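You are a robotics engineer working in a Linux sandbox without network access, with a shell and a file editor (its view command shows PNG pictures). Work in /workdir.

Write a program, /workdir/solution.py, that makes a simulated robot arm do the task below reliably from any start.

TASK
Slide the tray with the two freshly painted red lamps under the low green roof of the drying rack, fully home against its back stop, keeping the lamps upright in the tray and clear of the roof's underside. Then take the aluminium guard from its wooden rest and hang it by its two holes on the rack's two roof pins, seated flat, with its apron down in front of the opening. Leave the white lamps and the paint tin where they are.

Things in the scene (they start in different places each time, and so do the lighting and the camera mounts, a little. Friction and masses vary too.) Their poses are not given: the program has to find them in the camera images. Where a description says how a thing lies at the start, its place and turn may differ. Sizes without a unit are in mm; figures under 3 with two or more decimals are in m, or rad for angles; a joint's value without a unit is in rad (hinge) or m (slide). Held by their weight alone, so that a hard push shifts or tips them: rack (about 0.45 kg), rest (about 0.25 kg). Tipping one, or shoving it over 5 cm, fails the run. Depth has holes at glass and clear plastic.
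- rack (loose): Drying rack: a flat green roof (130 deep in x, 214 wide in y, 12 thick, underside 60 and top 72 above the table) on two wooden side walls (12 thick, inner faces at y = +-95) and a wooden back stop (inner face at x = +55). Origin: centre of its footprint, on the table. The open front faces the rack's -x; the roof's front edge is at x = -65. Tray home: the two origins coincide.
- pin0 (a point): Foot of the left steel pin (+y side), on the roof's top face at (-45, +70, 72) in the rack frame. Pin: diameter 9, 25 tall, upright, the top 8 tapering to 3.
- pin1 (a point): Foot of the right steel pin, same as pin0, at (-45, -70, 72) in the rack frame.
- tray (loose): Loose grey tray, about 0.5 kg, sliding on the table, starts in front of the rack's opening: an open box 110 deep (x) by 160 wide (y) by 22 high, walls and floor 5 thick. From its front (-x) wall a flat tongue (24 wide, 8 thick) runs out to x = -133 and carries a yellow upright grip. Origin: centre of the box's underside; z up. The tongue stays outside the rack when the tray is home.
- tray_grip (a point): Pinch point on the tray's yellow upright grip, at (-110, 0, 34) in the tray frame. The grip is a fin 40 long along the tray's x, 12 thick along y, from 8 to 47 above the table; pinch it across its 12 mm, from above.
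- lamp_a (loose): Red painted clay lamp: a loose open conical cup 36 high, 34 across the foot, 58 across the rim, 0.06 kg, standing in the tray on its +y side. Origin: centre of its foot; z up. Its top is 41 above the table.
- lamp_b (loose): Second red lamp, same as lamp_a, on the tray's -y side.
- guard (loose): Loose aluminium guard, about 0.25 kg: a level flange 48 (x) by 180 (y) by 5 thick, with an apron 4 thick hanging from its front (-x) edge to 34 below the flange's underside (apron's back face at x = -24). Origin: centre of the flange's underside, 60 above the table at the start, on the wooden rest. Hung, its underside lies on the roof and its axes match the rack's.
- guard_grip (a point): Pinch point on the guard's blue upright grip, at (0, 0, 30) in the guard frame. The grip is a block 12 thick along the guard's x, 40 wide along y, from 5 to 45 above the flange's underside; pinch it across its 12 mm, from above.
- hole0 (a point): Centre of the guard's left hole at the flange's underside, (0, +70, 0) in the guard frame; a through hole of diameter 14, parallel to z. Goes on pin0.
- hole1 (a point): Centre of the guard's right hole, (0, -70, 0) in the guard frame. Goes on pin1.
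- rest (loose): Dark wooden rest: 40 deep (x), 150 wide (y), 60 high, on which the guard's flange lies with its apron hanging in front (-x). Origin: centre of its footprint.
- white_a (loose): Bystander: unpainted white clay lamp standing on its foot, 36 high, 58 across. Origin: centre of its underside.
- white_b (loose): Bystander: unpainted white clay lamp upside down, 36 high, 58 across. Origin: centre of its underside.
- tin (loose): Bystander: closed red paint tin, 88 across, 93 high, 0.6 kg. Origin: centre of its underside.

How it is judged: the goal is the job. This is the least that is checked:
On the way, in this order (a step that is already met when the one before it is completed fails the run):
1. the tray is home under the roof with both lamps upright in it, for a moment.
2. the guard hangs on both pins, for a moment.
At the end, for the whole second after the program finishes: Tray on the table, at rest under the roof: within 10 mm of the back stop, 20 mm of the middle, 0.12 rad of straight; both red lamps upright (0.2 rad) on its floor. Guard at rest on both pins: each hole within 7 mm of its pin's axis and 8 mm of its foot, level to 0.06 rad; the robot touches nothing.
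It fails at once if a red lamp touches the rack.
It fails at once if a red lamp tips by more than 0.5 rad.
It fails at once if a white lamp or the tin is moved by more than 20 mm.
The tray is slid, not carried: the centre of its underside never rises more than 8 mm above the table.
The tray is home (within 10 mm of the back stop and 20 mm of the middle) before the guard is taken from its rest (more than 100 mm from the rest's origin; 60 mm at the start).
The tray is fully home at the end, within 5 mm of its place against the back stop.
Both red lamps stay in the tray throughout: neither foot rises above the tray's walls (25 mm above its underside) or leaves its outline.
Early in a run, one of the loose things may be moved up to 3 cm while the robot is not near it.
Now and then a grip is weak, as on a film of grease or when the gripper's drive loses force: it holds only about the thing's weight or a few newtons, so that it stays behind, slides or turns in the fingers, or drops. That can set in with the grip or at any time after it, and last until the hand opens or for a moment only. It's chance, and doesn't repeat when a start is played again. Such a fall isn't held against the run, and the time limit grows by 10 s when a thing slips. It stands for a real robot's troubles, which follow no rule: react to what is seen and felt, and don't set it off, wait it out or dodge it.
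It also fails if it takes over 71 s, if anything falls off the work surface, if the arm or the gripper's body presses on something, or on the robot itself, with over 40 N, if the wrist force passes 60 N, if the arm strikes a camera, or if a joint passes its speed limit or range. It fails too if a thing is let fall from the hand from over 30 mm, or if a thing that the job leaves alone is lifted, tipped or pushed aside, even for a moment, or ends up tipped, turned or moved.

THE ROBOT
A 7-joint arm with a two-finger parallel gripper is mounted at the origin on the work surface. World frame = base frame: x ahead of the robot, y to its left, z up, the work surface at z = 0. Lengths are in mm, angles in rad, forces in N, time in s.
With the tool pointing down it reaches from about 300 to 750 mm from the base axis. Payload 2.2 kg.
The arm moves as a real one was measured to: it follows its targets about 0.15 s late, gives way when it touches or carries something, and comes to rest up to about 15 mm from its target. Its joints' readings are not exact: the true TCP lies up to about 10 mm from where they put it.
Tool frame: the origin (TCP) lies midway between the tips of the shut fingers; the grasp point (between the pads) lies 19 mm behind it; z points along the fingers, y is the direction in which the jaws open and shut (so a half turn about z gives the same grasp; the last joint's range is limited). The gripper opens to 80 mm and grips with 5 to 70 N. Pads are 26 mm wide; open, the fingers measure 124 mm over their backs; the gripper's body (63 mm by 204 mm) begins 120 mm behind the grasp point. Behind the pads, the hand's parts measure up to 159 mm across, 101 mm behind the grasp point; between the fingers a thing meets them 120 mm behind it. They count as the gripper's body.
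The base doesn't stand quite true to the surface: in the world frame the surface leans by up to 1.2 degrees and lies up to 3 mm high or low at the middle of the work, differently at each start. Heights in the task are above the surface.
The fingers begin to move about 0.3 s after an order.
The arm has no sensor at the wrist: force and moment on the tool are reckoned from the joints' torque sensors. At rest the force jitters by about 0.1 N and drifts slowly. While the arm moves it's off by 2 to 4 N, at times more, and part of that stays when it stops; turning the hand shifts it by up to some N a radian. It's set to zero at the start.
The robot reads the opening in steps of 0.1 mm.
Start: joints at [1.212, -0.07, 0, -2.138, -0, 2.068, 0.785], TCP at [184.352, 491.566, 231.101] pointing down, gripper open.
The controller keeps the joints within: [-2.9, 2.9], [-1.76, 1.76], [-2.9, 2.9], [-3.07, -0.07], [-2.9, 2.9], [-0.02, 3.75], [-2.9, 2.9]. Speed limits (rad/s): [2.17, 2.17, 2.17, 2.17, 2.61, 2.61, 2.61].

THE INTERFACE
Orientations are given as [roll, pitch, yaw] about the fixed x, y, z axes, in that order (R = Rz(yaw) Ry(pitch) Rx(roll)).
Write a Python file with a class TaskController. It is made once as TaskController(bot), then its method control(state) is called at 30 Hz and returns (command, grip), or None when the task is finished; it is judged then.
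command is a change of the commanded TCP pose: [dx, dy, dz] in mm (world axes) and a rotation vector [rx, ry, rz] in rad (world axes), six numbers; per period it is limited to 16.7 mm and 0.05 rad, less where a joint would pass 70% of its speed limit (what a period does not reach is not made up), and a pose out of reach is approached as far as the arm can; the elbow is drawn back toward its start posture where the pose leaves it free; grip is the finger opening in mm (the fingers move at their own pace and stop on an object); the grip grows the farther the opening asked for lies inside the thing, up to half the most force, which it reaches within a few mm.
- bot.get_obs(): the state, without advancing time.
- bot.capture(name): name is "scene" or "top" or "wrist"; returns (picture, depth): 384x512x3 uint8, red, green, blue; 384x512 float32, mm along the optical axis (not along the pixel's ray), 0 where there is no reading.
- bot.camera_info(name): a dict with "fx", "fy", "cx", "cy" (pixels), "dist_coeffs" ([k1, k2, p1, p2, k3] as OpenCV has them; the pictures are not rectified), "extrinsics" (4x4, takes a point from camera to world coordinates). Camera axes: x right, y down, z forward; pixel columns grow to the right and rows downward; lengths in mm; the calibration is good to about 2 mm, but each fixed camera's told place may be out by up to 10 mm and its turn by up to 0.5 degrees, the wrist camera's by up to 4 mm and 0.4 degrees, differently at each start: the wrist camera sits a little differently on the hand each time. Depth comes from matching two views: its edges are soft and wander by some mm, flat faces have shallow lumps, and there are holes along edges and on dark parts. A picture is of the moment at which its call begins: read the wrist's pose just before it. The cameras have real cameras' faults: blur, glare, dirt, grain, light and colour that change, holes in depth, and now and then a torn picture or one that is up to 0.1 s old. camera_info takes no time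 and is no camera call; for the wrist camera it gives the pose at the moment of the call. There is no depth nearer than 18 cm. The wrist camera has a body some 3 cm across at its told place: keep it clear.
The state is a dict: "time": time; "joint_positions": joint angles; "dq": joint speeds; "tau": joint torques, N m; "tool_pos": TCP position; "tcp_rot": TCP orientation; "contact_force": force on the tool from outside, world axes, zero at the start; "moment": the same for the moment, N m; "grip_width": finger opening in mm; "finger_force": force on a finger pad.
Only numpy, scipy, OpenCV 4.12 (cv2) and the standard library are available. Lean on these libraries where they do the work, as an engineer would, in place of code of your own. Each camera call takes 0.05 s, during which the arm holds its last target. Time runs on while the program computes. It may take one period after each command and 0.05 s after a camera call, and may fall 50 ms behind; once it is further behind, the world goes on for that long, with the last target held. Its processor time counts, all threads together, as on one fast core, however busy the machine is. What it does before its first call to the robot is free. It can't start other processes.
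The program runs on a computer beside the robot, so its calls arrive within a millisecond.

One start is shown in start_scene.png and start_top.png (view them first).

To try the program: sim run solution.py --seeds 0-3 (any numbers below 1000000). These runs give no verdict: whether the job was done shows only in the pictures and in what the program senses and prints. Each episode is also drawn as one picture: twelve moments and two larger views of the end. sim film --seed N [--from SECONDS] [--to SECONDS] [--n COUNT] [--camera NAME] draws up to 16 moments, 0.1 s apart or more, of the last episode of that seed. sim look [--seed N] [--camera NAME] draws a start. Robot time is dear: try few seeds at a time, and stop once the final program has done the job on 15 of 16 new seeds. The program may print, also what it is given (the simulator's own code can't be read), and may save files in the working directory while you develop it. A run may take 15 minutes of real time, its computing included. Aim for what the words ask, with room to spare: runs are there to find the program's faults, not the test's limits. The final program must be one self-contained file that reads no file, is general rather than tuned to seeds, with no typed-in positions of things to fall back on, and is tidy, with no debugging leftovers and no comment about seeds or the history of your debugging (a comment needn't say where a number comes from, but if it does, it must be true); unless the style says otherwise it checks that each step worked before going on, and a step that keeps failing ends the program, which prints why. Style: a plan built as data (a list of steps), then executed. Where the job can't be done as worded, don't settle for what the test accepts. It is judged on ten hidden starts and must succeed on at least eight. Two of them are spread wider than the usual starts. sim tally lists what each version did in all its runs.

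```bash
cd /workdir; ls -la; sim --help; nproc; python3 -c "import numpy,scipy,cv2;print(numpy.__version__,scipy.__version__,cv2.__version__)"
```

View /workdir/start_scene.png

View /workdir/start_top.png

```text
total 516
drwxr-xr-x  3 agent agent   4096 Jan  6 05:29 .
drwxr-xr-x 23 root  root    4096 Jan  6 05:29 ..
drwxr-xr-x  2 agent agent   4096 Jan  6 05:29 pics
-rw-r--r--  1 agent agent 271608 Jan  1  1970 start_scene.png
-rw-r--r--  1 agent agent 240228 Jan  1  1970 start_top.png
usage: sim [-h] {run,look,film,tally} ...

positional arguments:
  {run,look,film,tally}

options:
  -h, --help            show this help message and exit
4
2.3.5 1.16.1 4.12.0
```

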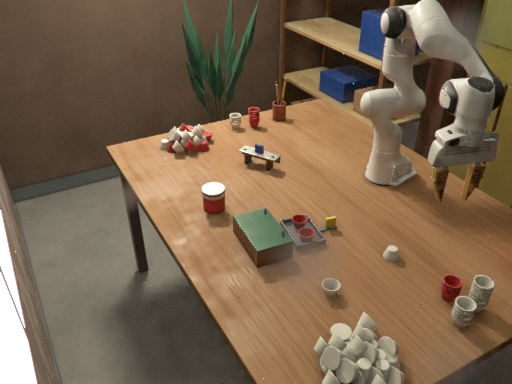

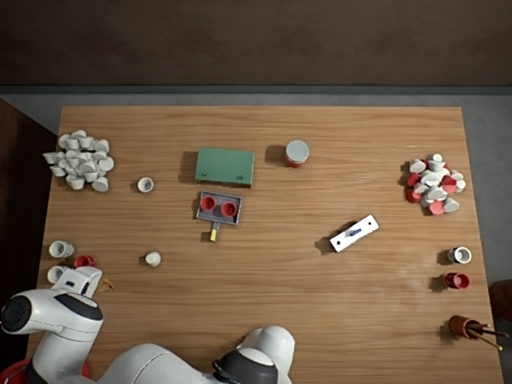

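```bash
cd /workdir; for c in run look film tally; do sim $c --help; done; ls pics; for s in 1 2 3 4 5 6; do sim look --seed $s --camera top; done; sim look --seed 1 --camera wrist
```

```text
usage: sim run [-h] [--seeds SEEDS] [--film] program

positional arguments:
  program

options:
  -h, --help     show this help message and exit
  --seeds SEEDS
  --film
usage: sim look [-h] [--seed SEED] [--camera CAMERA]

options:
  -h, --help       show this help message and exit
  --seed SEED
  --camera CAMERA
usage: sim film [-h] [--seed SEED] [--from START] [--to STOP] [--n N]
                [--camera CAMERA]

options:
  -h, --help       show this help message and exit
  --seed SEED
  --from START
  --to STOP
  --n N
  --camera CAMERA
usage: sim tally [-h] [program]

positional arguments:
  program

options:
  -h, --help  show this help message and exit
picture: /workdir/pics/look_1.png
picture: /workdir/pics/look_2.png
picture: /workdir/pics/look_3.png
picture: /workdir/pics/look_4.png
picture: /workdir/pics/look_5.png
picture: /workdir/pics/look_6.png
picture: /workdir/pics/look_7.png
```

```bash
cd /workdir; for s in 7 8 9 10 11 12; do sim look --seed $s --camera top; done; python3 -c "
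import cv2,numpy as np
ims=[cv2.imread(f'pics/look_{i}.png') for i in [1,2,3,4,5,6,8,9,10,11,12,13]]
print([i.shape for i in ims])
ims=[cv2.resize(i,(512,384)) for i in ims]
cv2.imwrite('m.png',np.vstack([np.hstack(ims[i:i+3]) for i in (0,3,6,9)]))"
```

View /workdir/m.png

View /workdir/pics/look_7.png

```text
picture: /workdir/pics/look_8.png
picture: /workdir/pics/look_9.png
picture: /workdir/pics/look_10.png
picture: /workdir/pics/look_11.png
picture: /workdir/pics/look_12.png
picture: /workdir/pics/look_13.png
[(384, 512, 3), (384, 512, 3), (384, 512, 3), (384, 512, 3), (384, 512, 3), (384, 512, 3), (384, 512, 3), (384, 512, 3), (384, 512, 3), (384, 512, 3), (384, 512, 3), (384, 512, 3)]
```

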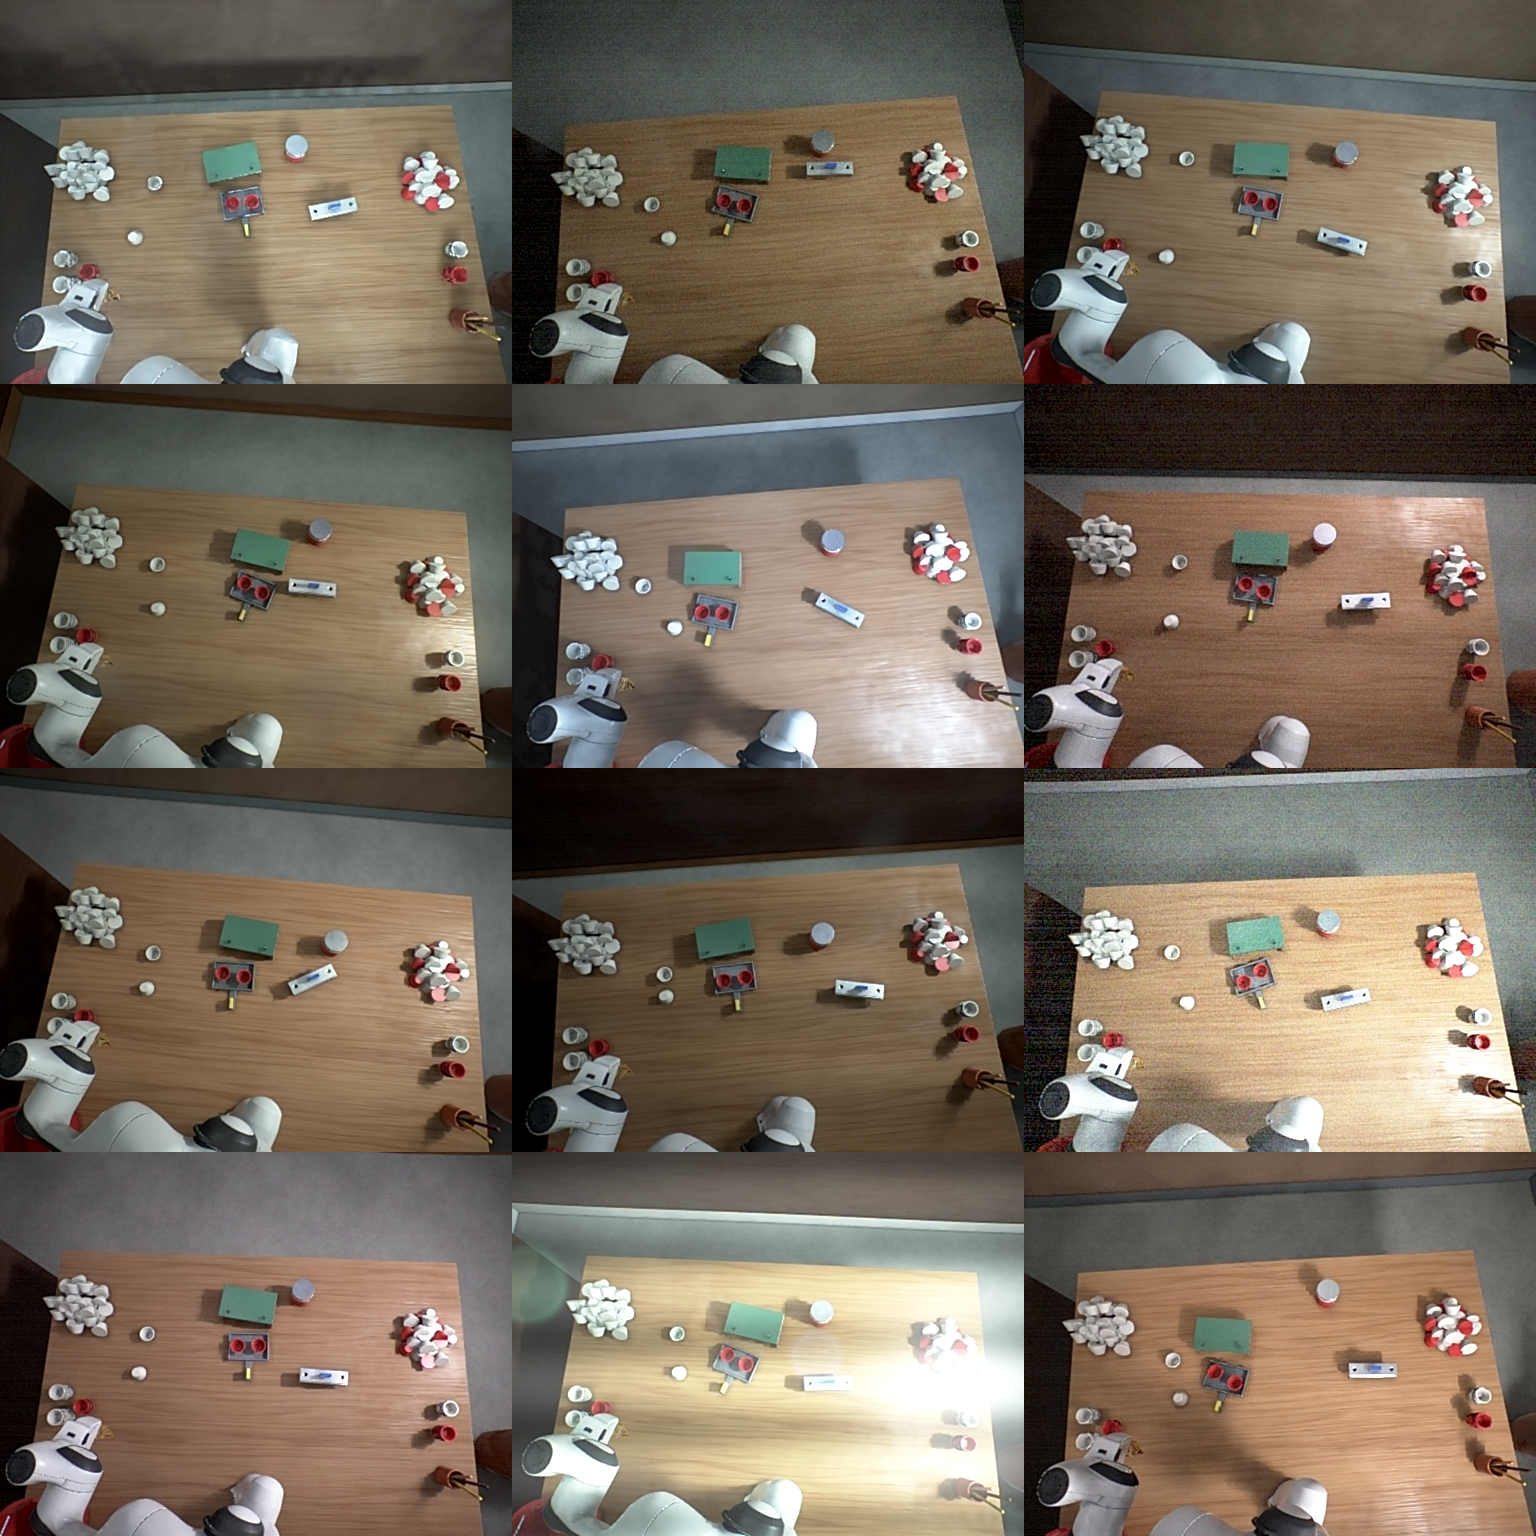

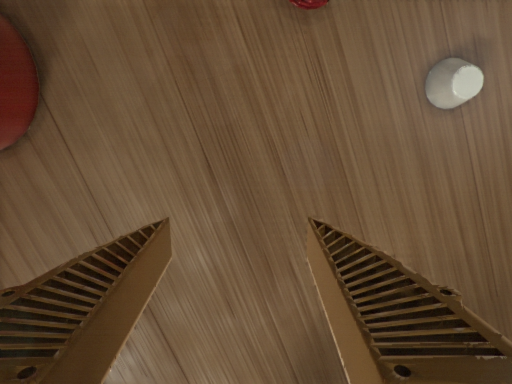

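```bash
cd /workdir; mkdir -p d; cat > p0.py <<'E'
import numpy as np, pickle, time
np.set_printoptions(precision=3,suppress=True,linewidth=150)
class TaskController:
    def __init__(s,bot):
        s.bot=bot
        o=bot.get_obs(); print(o)
        D={}
        for n in ('scene','top','wrist'):
            c=bot.camera_info(n); print(n,c)
            D[n]=(c,)+tuple(bot.capture(n))
        D['o']=o
        pickle.dump(D,open('d/p0.pkl','wb'))
    def control(s,st):
        return None
E
sim run p0.py --seeds 1
```

```text
seed 1: ran (1.45 s)
  peaks (forces smoothed over 0.04 s; joint_speed as a share of its limit): {'wrist_N': 0.07, 'joint_speed': 0.0}
  printed:
    {'time': 0.0, 'joint_positions': array([ 1.212, -0.067,  0.   , -2.138,  0.   ,  2.068,  0.785]), 'dq': array([-0.001,  0.   ,  0.001,  0.001,  0.001,  0.001,  0.   ]), 'tau': array([ -0.504, -28.327,  -0.49 ,  23.214,   0.604,   2.509,  -0.016]), 'tool_pos': array([184.261, 491.423, 229.552]), 'tcp_rot': array([-3.142,  0.003,  1.212]), 'contact_force': array([0., 0., 0.]), 'moment': array([ 0.002, -0.005,  0.001]), 'finger_force': 0.0, 'grip_width': 80.514}
    scene {'fx': 487.04, 'fy': 487.04, 'cx': 267.65999999999997, 'cy': 199.82000000000002, 'dist_coeffs': array([-0.015,  0.   ,  0.   ,  0.   ,  0.   ]), 'extrinsics': array([[  -0.861,    0.275,   -0.429, 1317.179],
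           [   0.509,    0.498,   -0.702, 1267.192],
           [   0.02 ,   -0.822,   -0.568, 1054.788],
           [   0.   ,    0.   ,    0.   ,    1.   ]])}
    top {'fx': 340.576, 'fy': 340.576, 'cx': 255.5, 'cy': 191.5, 'dist_coeffs': array([-0.05,  0.06,  0.  ,  0.  ,  0.  ]), 'extrinsics': array([[  -0.037,   -0.976,    0.215,  291.637],
           [  -0.999,    0.038,    0.003,   28.642],
           [  -0.011,   -0.214,   -0.977, 1342.552],
           [   0.   ,    0.   ,    0.   ,    1.   ]])}
    wrist {'fx': 336.0213333333333, 'fy': 334.9653333333333, 'cx': 255.5, 'cy': 191.5, 'dist_coeffs': array([-0.059,  0.055,  0.   ,  0.   ,  0.   ]), 'extrinsics': array([[  0.937,  -0.339,  -0.086, 217.834],
           [ -0.35 ,  -0.907,  -0.233, 556.987],
           [  0.   ,   0.248,  -0.969, 414.831],
           [  0.   ,   0.   ,   0.   ,   1.   ]])}
1 run
```

```bash
cd /workdir; cat > v0.py <<'E'
import pickle,cv2,numpy as np
D=pickle.load(open('d/p0.pkl','rb'))
out=[]
for n in ('top','scene','wrist'):
    c,im,d=D[n]
    K=np.array([[c['fx'],0,c['cx']],[0,c['fy'],c['cy']],[0,0,1]])
    uv=np.stack(np.meshgrid(np.arange(512.),np.arange(384.)),-1).reshape(-1,1,2)
    r=cv2.undistortPoints(uv,K,c['dist_coeffs']).reshape(384,512,2)
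    P=np.dstack([r,np.ones((384,512))])*d[...,None]@c['extrinsics'][:3,:3].T+c['extrinsics'][:3,3]
    h=cv2.applyColorMap(np.clip((P[...,2]+20)*2,0,255).astype(np.uint8),cv2.COLORMAP_TURBO);h[d==0]=0
    a=np.hstack([im[...,::-1],h])
    if n=='top': a=np.hstack([cv2.resize(x[100:292,130:386],None,fx=2,fy=2,interpolation=0) for x in (im[...,::-1],h)])
    out.append(a)
cv2.imwrite('m.png',np.vstack(out))
E
python3 v0.py
```

View /workdir/m.png

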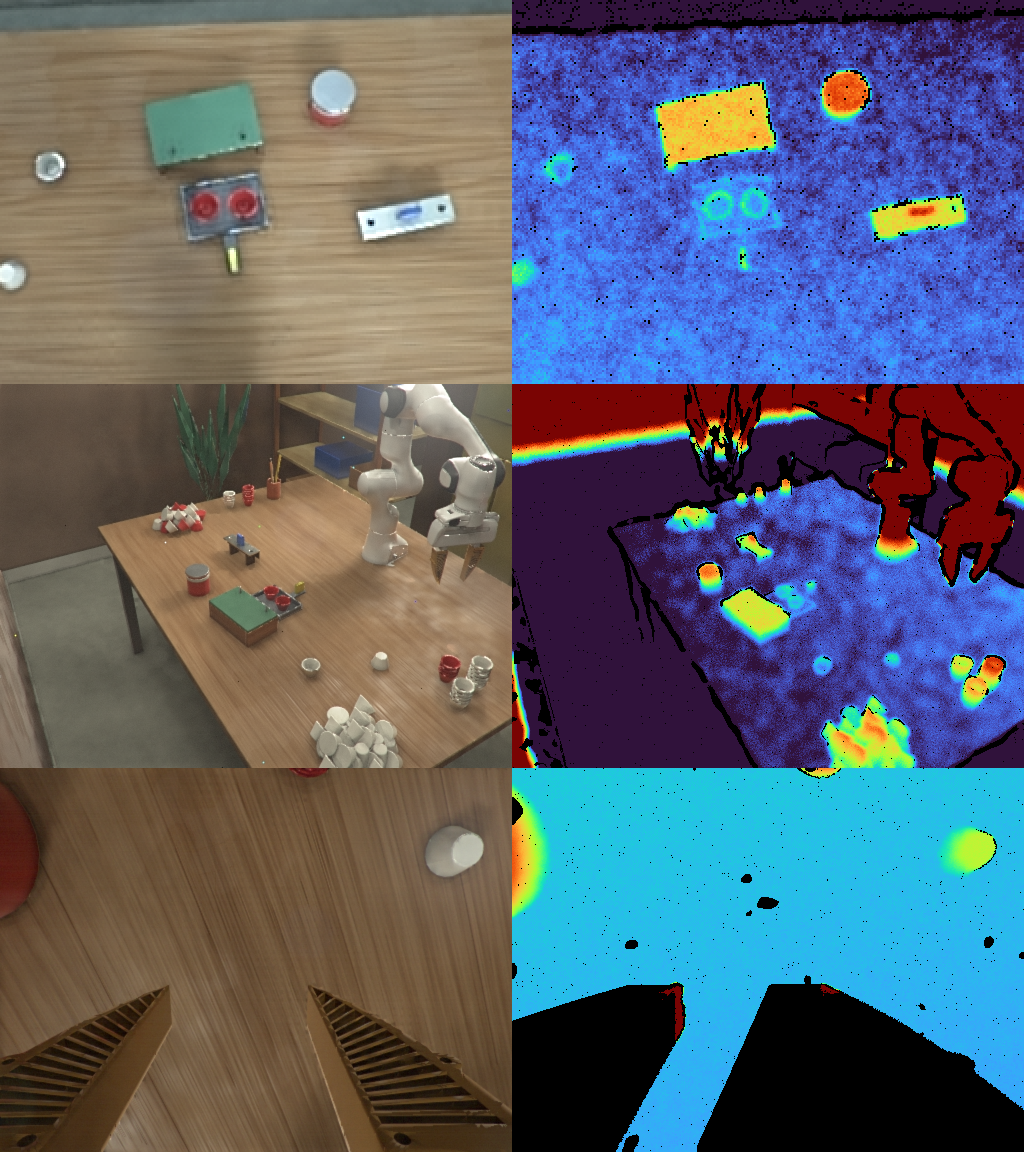

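```bash
cd /workdir; cat > p1.py <<'E'
import numpy as np, pickle, time, cv2, os
from scipy.spatial.transform import Rotation as Rot
from scipy import ndimage
np.set_printoptions(precision=2,suppress=True,linewidth=150)
CELL=4.;X0,Y0,NX,NY=200.,-600.,190,290
def cloud(c,d):
    K=np.array([[c['fx'],0,c['cx']],[0,c['fy'],c['cy']],[0,0,1]])
    uv=np.stack(np.meshgrid(np.arange(512.),np.arange(384.)),-1).reshape(-1,1,2)
    r=cv2.undistortPoints(uv,K,c['dist_coeffs']).reshape(384,512,2)
    return (np.dstack([r,np.ones((384,512))])*d[...,None]@c['extrinsics'][:3,:3].T+c['extrinsics'][:3,3])
def hmap(c,d):
    P=cloud(c,d)[d>0]
    P=P[(P[:,0]>X0)&(P[:,0]<X0+CELL*NX)&(P[:,1]>Y0)&(P[:,1]<Y0+CELL*NY)]
    A=np.c_[P[:,:2],np.ones(len(P))];k=np.zeros(3)
    for t in (35,20,10,7):
        m=abs(P[:,2]-A@k)<t;k=np.linalg.lstsq(A[m],P[m,2],rcond=None)[0]
    h=P[:,2]-A@k
    H=np.full((NX,NY),-1e3,np.float32)
    np.maximum.at(H,(((P[:,0]-X0)/CELL).astype(int),((P[:,1]-Y0)/CELL).astype(int)),h)
    i=ndimage.distance_transform_edt(H==-1e3,return_distances=False,return_indices=True)
    return np.clip(H[tuple(i)],0,120),k
def box(x,y,cx,cy,a,b): return (abs(x-cx)<=a/2)&(abs(y-cy)<=b/2)
def t_rack(x,y): return 72.*box(x,y,0,0,130,214),box(x,y,0,0,160,244)
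def t_guard(x,y): return 65.*box(x,y,-2,0,52,180)+40*box(x,y,0,0,12,40),box(x,y,0,0,80,210)
def t_tray(x,y):
    h=18.*box(x,y,0,0,110,160)-10*box(x,y,0,0,96,146)+40*box(x,y,-110,0,40,12)
    for s in(-1,1):
        r=np.hypot(x,y-38*s);h=np.where(r<29,np.clip(15+r,0,36),h)
    return h,box(x,y,-35,0,210,180)
def match(H,f,yaws):
    g=np.arange(-40,41)*CELL;X,Y=np.meshgrid(g,g,indexing='ij');best=(1e18,)
    Hp=np.pad(H,40)
    for a in yaws:
        t,m=f(X*np.cos(a)+Y*np.sin(a),-X*np.sin(a)+Y*np.cos(a))
        t=(t*m).astype(np.float32)
        r=cv2.matchTemplate(Hp,t,cv2.TM_SQDIFF,mask=m.astype(np.float32))/(t**2).sum()
        i,j=np.unravel_index(r.argmin(),r.shape)
        if r[i,j]<best[0]:best=(r[i,j],X0+(i+.5)*CELL,Y0+(j+.5)*CELL,a)
    return best
def down(yaw): return Rot.from_euler('xyz',[np.pi,0,yaw])
class TaskController:
    def __init__(s,bot):
        s.bot=bot;s.g=s.run();s.log=[];s.shots=[];s.grip=80
    def shot(s,tag,n='wrist'):
        o=s.bot.get_obs();c=s.bot.camera_info(n);im,d=s.bot.capture(n);s.shots.append((tag,o,c,im,d));return c,im,d
    def move(s,p,R,T,settle=.6,fix=True):
        p=np.array(p,float);p0=s.p.copy();rv=(R*s.R.inv()).as_rotvec();n=int(T*30);l=0
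        for i in range(1,n+1):
            u=i/n;u=u*u*(3-2*u);s.p=p0+(p-p0)*u
            yield np.r_[(p-p0)*(u-l),rv*(u-l)];l=u
        s.R=R
        for i in range(int(settle*30)): yield np.zeros(6)
        if fix:
          for i in range(30):
            e=np.r_[p-s.st['tool_pos'],(R*Rot.from_euler('xyz',s.st['tcp_rot']).inv()).as_rotvec()]
            if i in(0,10,20,29):print('  err',i,e[:3],e[3:]*1000,s.st['contact_force'])
            yield e*.1
    def run(s):
        s.p=s.st['tool_pos'].copy();s.R=Rot.from_euler('xyz',s.st['tcp_rot'])
        c,im,d=s.shot('top','top');s.shot('scene','scene');t=time.process_time();H,k=hmap(c,d)
        r,g,tr=[match(H,f,np.arange(-1,1.01,.08)) for f in(t_rack,t_guard,t_tray)]
        print(k,np.array(r),np.array(g),np.array(tr),time.process_time()-t)
        def at(o,x,y,z):
            a=o[3];return [o[1]+x*np.cos(a)-y*np.sin(a),o[2]+x*np.sin(a)+y*np.cos(a),z]
        yield from s.move(at(tr,-20,0,200),down(tr[3]),2.5);s.shot('a')
        yield from s.move(at(tr,-110,0,110),down(tr[3]),1.2);s.shot('b')
        yield from s.move(at(tr,-110,0,70),down(tr[3]),.8);s.shot('c')
        yield from s.move(at(r,-60,0,130),down(r[3]),1.5);s.shot('d')
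        s.grip=12
        yield from s.move(at(r,-45,0,130),down(r[3]+np.pi/2),1.8);s.shot('e')
        s.grip=0
        yield from s.move(at(r,-45,0,170),down(r[3]+np.pi/2),1);s.shot('f')
        s.grip=80
        yield from s.move(at(g,0,-20,170),down(g[3]+np.pi/2),2);s.shot('g')
        s.grip=50
        yield from s.move(at(g,0,0,120),down(g[3]+np.pi/2),1);s.shot('h')
        n=len([f for f in os.listdir('d') if f.startswith('p1')])
        pickle.dump((s.shots,s.log),open(f'd/p1_{int(r[1])}_{int(r[2])}.pkl','wb'))
    def control(s,st):
        s.st=st;c=next(s.g,None)
        if c is None:return None
        s.log.append((st,c,s.p.copy()))
        return c,s.grip
E
sim run p1.py --seeds 1,6,11; ls d
```

```text
seed 1: ran (26.8 s, 0.4 s of it while the program computed)
  peaks (forces smoothed over 0.04 s; joint_speed as a share of its limit): {'wrist_N': 1.08, 'joint_speed': 0.46}
  printed:
    [-0.02  0.01  4.56] [  0.09 702.   126.     0.2 ] [   0.13  506.   -266.      0.12] [  0.28 546.    90.     0.12] 0.43751297699999997
      err 0 [3.47 3.41 0.85] [ 12.8    1.7  -26.12] [-2.72  1.28 -0.11]
      err 10 [ 2.35  1.54 -0.28] [  5.49   3.16 -15.27] [-2.97  1.46  0.05]
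      err 20 [-0.64 -0.07  0.17] [-0.53  2.75  0.64] [-3.71  1.02 -0.66]
      err 29 [-1.38 -0.28  0.51] [-0.56  2.46  2.78] [-4.27  1.06 -1.07]
      err 0 [-1.79 -2.49  1.17] [ -4.84 -29.54   5.29] [-4.49  0.92 -0.03]
      err 10 [-1.42 -2.33  1.89] [ -6.1  -19.46   5.31] [-3.63  0.92  0.29]
      err 20 [ 0.94 -2.03 -0.58] [-10.08  -0.23   4.83] [-2.69  0.52  0.09]
      err 29 [ 0.92 -0.4  -1.24] [-4.15  4.28 -0.57] [-3.44  0.17  0.2 ]
      err 0 [ 2.2   1.64 -1.72] [ 4.31  8.58 -1.97] [-3.84  0.41  1.04]
      err 10 [ 2.21  1.65 -1.71] [ 4.54  8.6  -2.12] [-3.84  0.42  0.91]
      err 20 [ 1.    1.51 -1.13] [ 5.07  8.02 -2.18] [-3.64  0.25  1.03]
      err 29 [-1.6   1.17  0.61] [ 5.87  5.76 -1.77] [-4.24  0.29  1.07]
      err 0 [-8.17  1.11  2.96] [11.86 30.05 32.63] [-2.92 -0.66 -0.49]
      err 10 [-4.57  1.02  2.21] [ 8.81 14.79 17.9 ] [-2.56 -0.5  -0.2 ]
      err 20 [-0.86  0.01  0.73] [ 0.66 -1.92 -1.14] [-3.    0.6   1.38]
      err 29 [-0.46 -0.48  0.78] [-0.62 -3.17 -3.51] [-2.9   0.45  1.16]
      err 0 [ 4.3  -6.26 -2.29] [12.48 -5.03  4.56] [ 0.97  1.13 -0.23]
      err 10 [ 3.03  0.34 -1.46] [18.45 -5.03 -0.23] [ 0.22  2.49 -0.77]
      err 20 [ 1.82  2.2  -0.09] [ 8.89 -8.03 -2.7 ] [ 0.11  1.6  -0.  ]
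      err 29 [ 1.97 -0.09 -0.17] [ 1.04 -9.37 -1.27] [0.26 1.28 0.1 ]
      err 0 [-8.48 -2.09  3.5 ] [-4.72 15.55  0.65] [ 1.53  2.81 -0.5 ]
      err 10 [-5.43 -1.25  3.01] [-2.13  6.76  0.33] [ 1.22  2.33 -0.27]
      err 20 [-1.36 -0.29 -1.5 ] [ 0.48 -1.97 -0.12] [ 2.17  1.7  -0.8 ]
      err 29 [-0.59 -0.1  -0.97] [ 0.9  -4.05 -0.25] [ 2.24  1.11 -0.49]
      err 0 [15.17 -1.43 -2.41] [ -6.93 -38.59  -2.98] [2.09 2.23 0.42]
      err 10 [ 7.9  -0.78 -3.07] [ -0.72 -18.91  -5.89] [ 1.01  1.82 -0.27]
      err 20 [0.19 0.19 0.84] [ 1.41  0.3  -3.49] [1.1  1.76 0.6 ]
      err 29 [-0.45  0.17  1.19] [-0.32  2.74 -2.72] [1.13 2.03 1.04]
      err 0 [-3.21  1.16 -0.34] [ -7.52   0.22 -24.62] [ 1.34  1.82 -0.16]
      err 10 [-3.18  0.36  0.43] [ -8.26   0.56 -11.82] [1.26 2.13 0.14]
      err 20 [-2.62 -0.62  2.47] [-8.02  1.63  4.55] [2.23 1.61 0.18]
      err 29 [-1.48 -1.07  0.37] [-7.37  4.02  6.18] [1.83 1.86 0.02]
seed 6: ran (26.78 s, 0.38 s of it while the program computed)
  peaks (forces smoothed over 0.04 s; joint_speed as a share of its limit): {'wrist_N': 1.13, 'joint_speed': 0.47}
  printed:
    [-0.01 -0.    9.31] [  0.08 694.    90.    -0.04] [   0.15  498.   -322.      0.04] [  0.39 542.    98.    -0.2 ] 0.429444376
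      err 0 [3.76 3.77 0.91] [ 14.86   0.6  -26.41] [ 2.22 -4.01 -0.05]
      err 10 [ 2.67  1.79 -0.25] [  6.74   1.8  -15.33] [ 1.41 -3.38 -1.01]
      err 20 [-0.24 -0.05  0.12] [-0.37  1.12  0.55] [ 1.57 -3.57 -0.49]
      err 29 [-0.95 -0.28  0.44] [-0.49  0.83  2.75] [ 1.26 -3.91 -0.41]
      err 0 [-3.11 -1.66  1.43] [  1.75 -23.86   2.9 ] [ 1.52 -2.48 -0.16]
      err 10 [-2.04 -1.45  1.96] [ -0.26 -16.31   2.73] [ 2.02 -2.32 -0.69]
      err 20 [ 0.96 -1.02 -0.71] [-5.95 -0.04  2.47] [ 0.89 -2.69 -0.13]
      err 29 [ 1.18 -0.84 -1.24] [-6.3   3.05  2.47] [ 1.05 -3.04  0.19]
      err 0 [ 2.36  0.7  -1.68] [-1.59  7.16  2.29] [ 0.49 -2.43  0.79]
      err 10 [ 2.38  0.69 -1.67] [-1.47  7.17  2.19] [ 0.57 -2.46  0.71]
      err 20 [ 1.3   0.42 -1.12] [-1.04  6.66  2.1 ] [ 0.82 -3.1   1.06]
      err 29 [-1.33 -0.16  0.56] [0.01 4.84 2.06] [ 0.79 -3.18  0.41]
      err 0 [-8.37  1.77  2.8 ] [14.05 31.04 24.77] [ 0.84 -2.94  0.48]
      err 10 [-4.61  1.43  2.14] [11.24 15.42 13.36] [ 1.13 -4.24  1.46]
      err 20 [-0.81  0.24  0.73] [ 1.09 -1.86 -0.82] [ 1.9  -4.32  0.63]
      err 29 [-0.41 -0.55  0.77] [-0.99 -3.17 -2.78] [ 2.04 -3.8   0.27]
      err 0 [ 3.69 -6.76 -2.32] [12.09 -4.79  5.48] [-1.53  0.43  0.75]
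      err 10 [ 2.79  0.01 -1.43] [16.31 -5.54  0.7 ] [-0.67  1.61 -0.16]
      err 20 [ 1.73  2.52 -0.05] [10.76 -7.67 -3.41] [-1.52  0.46  0.39]
      err 29 [ 1.88  0.16 -0.17] [ 1.44 -8.98 -1.58] [-1.39 -0.44  0.76]
      err 0 [-8.3  -1.67  3.47] [-3.83 14.94  0.59] [-1.84  0.78 -1.18]
      err 10 [-5.29 -0.98  3.05] [-1.7   6.28  0.31] [-1.61  0.42 -0.54]
      err 20 [-1.32 -0.27 -1.49] [ 0.39 -2.02 -0.12] [-1.43  0.02 -0.21]
      err 29 [-0.62 -0.08 -1.05] [ 0.68 -3.93 -0.2 ] [-1.    0.3  -0.47]
      err 0 [14.23 -2.49 -2.42] [ -3.32 -29.36  -1.82] [-2.18  0.03  1.29]
      err 10 [ 9.6  -2.6  -2.69] [ -2.62 -21.47  -5.49] [-3.18  1.35  0.93]
      err 20 [0.36 0.57 1.01] [ 1.08 -4.01 -3.85] [-3.13  0.34  0.42]
      err 29 [-1.28  0.96  0.67] [-0.65  0.8  -2.77] [-3.18  0.86 -0.75]
      err 0 [-4.23  1.46 -0.5 ] [-10.59   1.86 -24.07] [-1.31 -1.   -0.31]
      err 10 [-4.14  0.59  0.68] [-11.28   2.47 -10.97] [-1.92 -0.82  0.18]
      err 20 [-3.13 -0.63  2.69] [-10.18   3.76   5.46] [-1.17 -0.57  1.16]
      err 29 [-0.39 -0.64 -0.51] [-2.52  2.04  4.18] [-1.29  0.85  1.52]
seed 11: ran (26.79 s, 0.39 s of it while the program computed)
  peaks (forces smoothed over 0.04 s; joint_speed as a share of its limit): {'wrist_N': 1.02, 'joint_speed': 0.47}
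  printed:
    [ 0.   -0.01 -2.09] [  0.08 658.    94.    -0.2 ] [   0.13  430.   -206.      0.12] [  0.43 502.   154.    -0.36] 0.42562995400000003
      err 0 [4.92 4.66 0.46] [ 17.27  -3.6  -26.24] [-1.26  0.8   0.06]
      err 10 [ 3.92  2.66 -0.31] [  9.03  -3.69 -15.69] [-1.52  1.02  0.31]
      err 20 [0.05 0.01 0.32] [ 0.34 -1.31  0.15] [-1.47  0.96  1.43]
      err 29 [-0.52 -0.32  0.35] [-0.21 -0.81  2.85] [-1.2   0.63  1.1 ]
      err 0 [-6.41 -1.19  1.88] [  4.89 -10.02   2.42] [-0.84  0.65  1.52]
      err 10 [-3.59 -0.83  2.05] [ 3.82 -8.82  1.03] [-0.99  1.19  0.3 ]
      err 20 [ 0.93 -0.09 -0.89] [-1.44  0.7  -0.69] [-1.13  2.15  0.24]
      err 29 [ 1.21 -0.01 -1.19] [-2.67  2.99 -0.3 ] [-1.22  2.03  0.35]
      err 0 [ 2.7   0.03 -1.58] [-3.89  6.04  1.3 ] [-1.99  0.39  0.53]
      err 10 [ 2.52  0.39 -1.58] [-3.91  6.04  2.27] [-1.9   0.26  0.75]
      err 20 [ 1.26  0.39 -1.15] [-3.58  5.75  3.43] [-2.16  0.67  0.42]
      err 29 [-1.05 -0.72  0.53] [-2.23  3.89  3.21] [-2.29  1.72  1.82]
      err 0 [-7.45 -1.5   2.83] [ 4.07 27.1  29.27] [-0.72  0.58  0.63]
      err 10 [-4.34 -0.46  2.23] [ 3.53 13.   17.26] [0.08 0.31 0.46]
      err 20 [-1.19  0.36  1.1 ] [ 2.76 -1.91 -1.08] [-0.11  0.61 -0.68]
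      err 29 [-0.78 -0.19  1.22] [ 0.98 -3.33 -3.46] [-0.21  0.99 -0.55]
      err 0 [ 4.2  -6.05 -3.25] [10.46 -0.96  6.36] [-0.35  0.01  1.34]
      err 10 [ 2.97 -1.41 -2.03] [12.63 -1.97  1.19] [ 0.05 -0.77  1.48]
      err 20 [0.4  3.23 0.35] [14.51 -3.48 -4.83] [ 0.22 -0.33  1.01]
      err 29 [0.41 1.12 0.16] [ 4.92 -4.67 -2.94] [ 0.61 -0.48  0.27]
      err 0 [-6.44 -0.61  3.2 ] [-3.54  7.62  0.61] [ 2.43 -0.61 -1.21]
      err 10 [-4.43 -0.61  2.76] [-1.83  2.25 -0.2 ] [ 1.78 -0.64 -0.93]
      err 20 [-1.59 -0.31 -1.47] [ 0.49 -2.4  -0.88] [ 1.28  0.42 -0.13]
      err 29 [-0.45 -0.   -0.53] [ 1.08 -5.07 -0.23] [ 0.82 -0.09  0.44]
      err 0 [ 9.91 -3.48 -1.91] [-22.94 -41.54   8.45] [ 0.91 -0.14  0.73]
      err 10 [ 4.61 -1.41 -0.59] [-10.59 -21.78   4.18] [ 0.91 -0.72  0.81]
      err 20 [-0.33  0.58  0.87] [ 1.97 -0.09 -0.64] [ 1.2  -0.01  0.87]
      err 29 [-0.2   0.83 -0.44] [ 4.5   2.7  -1.83] [ 1.47 -0.    0.69]
      err 0 [ 3.79  1.57 -2.54] [ 12.58   2.09 -33.62] [ 0.14 -0.48  0.54]
      err 10 [ 3.17  0.05 -2.23] [  6.45   4.59 -25.38] [-0.75 -1.01  0.27]
      err 20 [ 1.88 -1.11  0.69] [ 1.62  4.44 -3.28] [ 1.14 -1.84 -0.88]
      err 29 [-1.41  0.65  0.35] [2.65 6.22 3.36] [ 0.17 -2.43 -0.28]
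seed 1 drawn, picture: /workdir/pics/film_4_1.png
seed 6 drawn, picture: /workdir/pics/film_4_6.png
seed 11 drawn, picture: /workdir/pics/film_4_11.png
3 run
p0.pkl
p1_658_94.pkl
p1_694_90.pkl
p1_702_126.pkl
```

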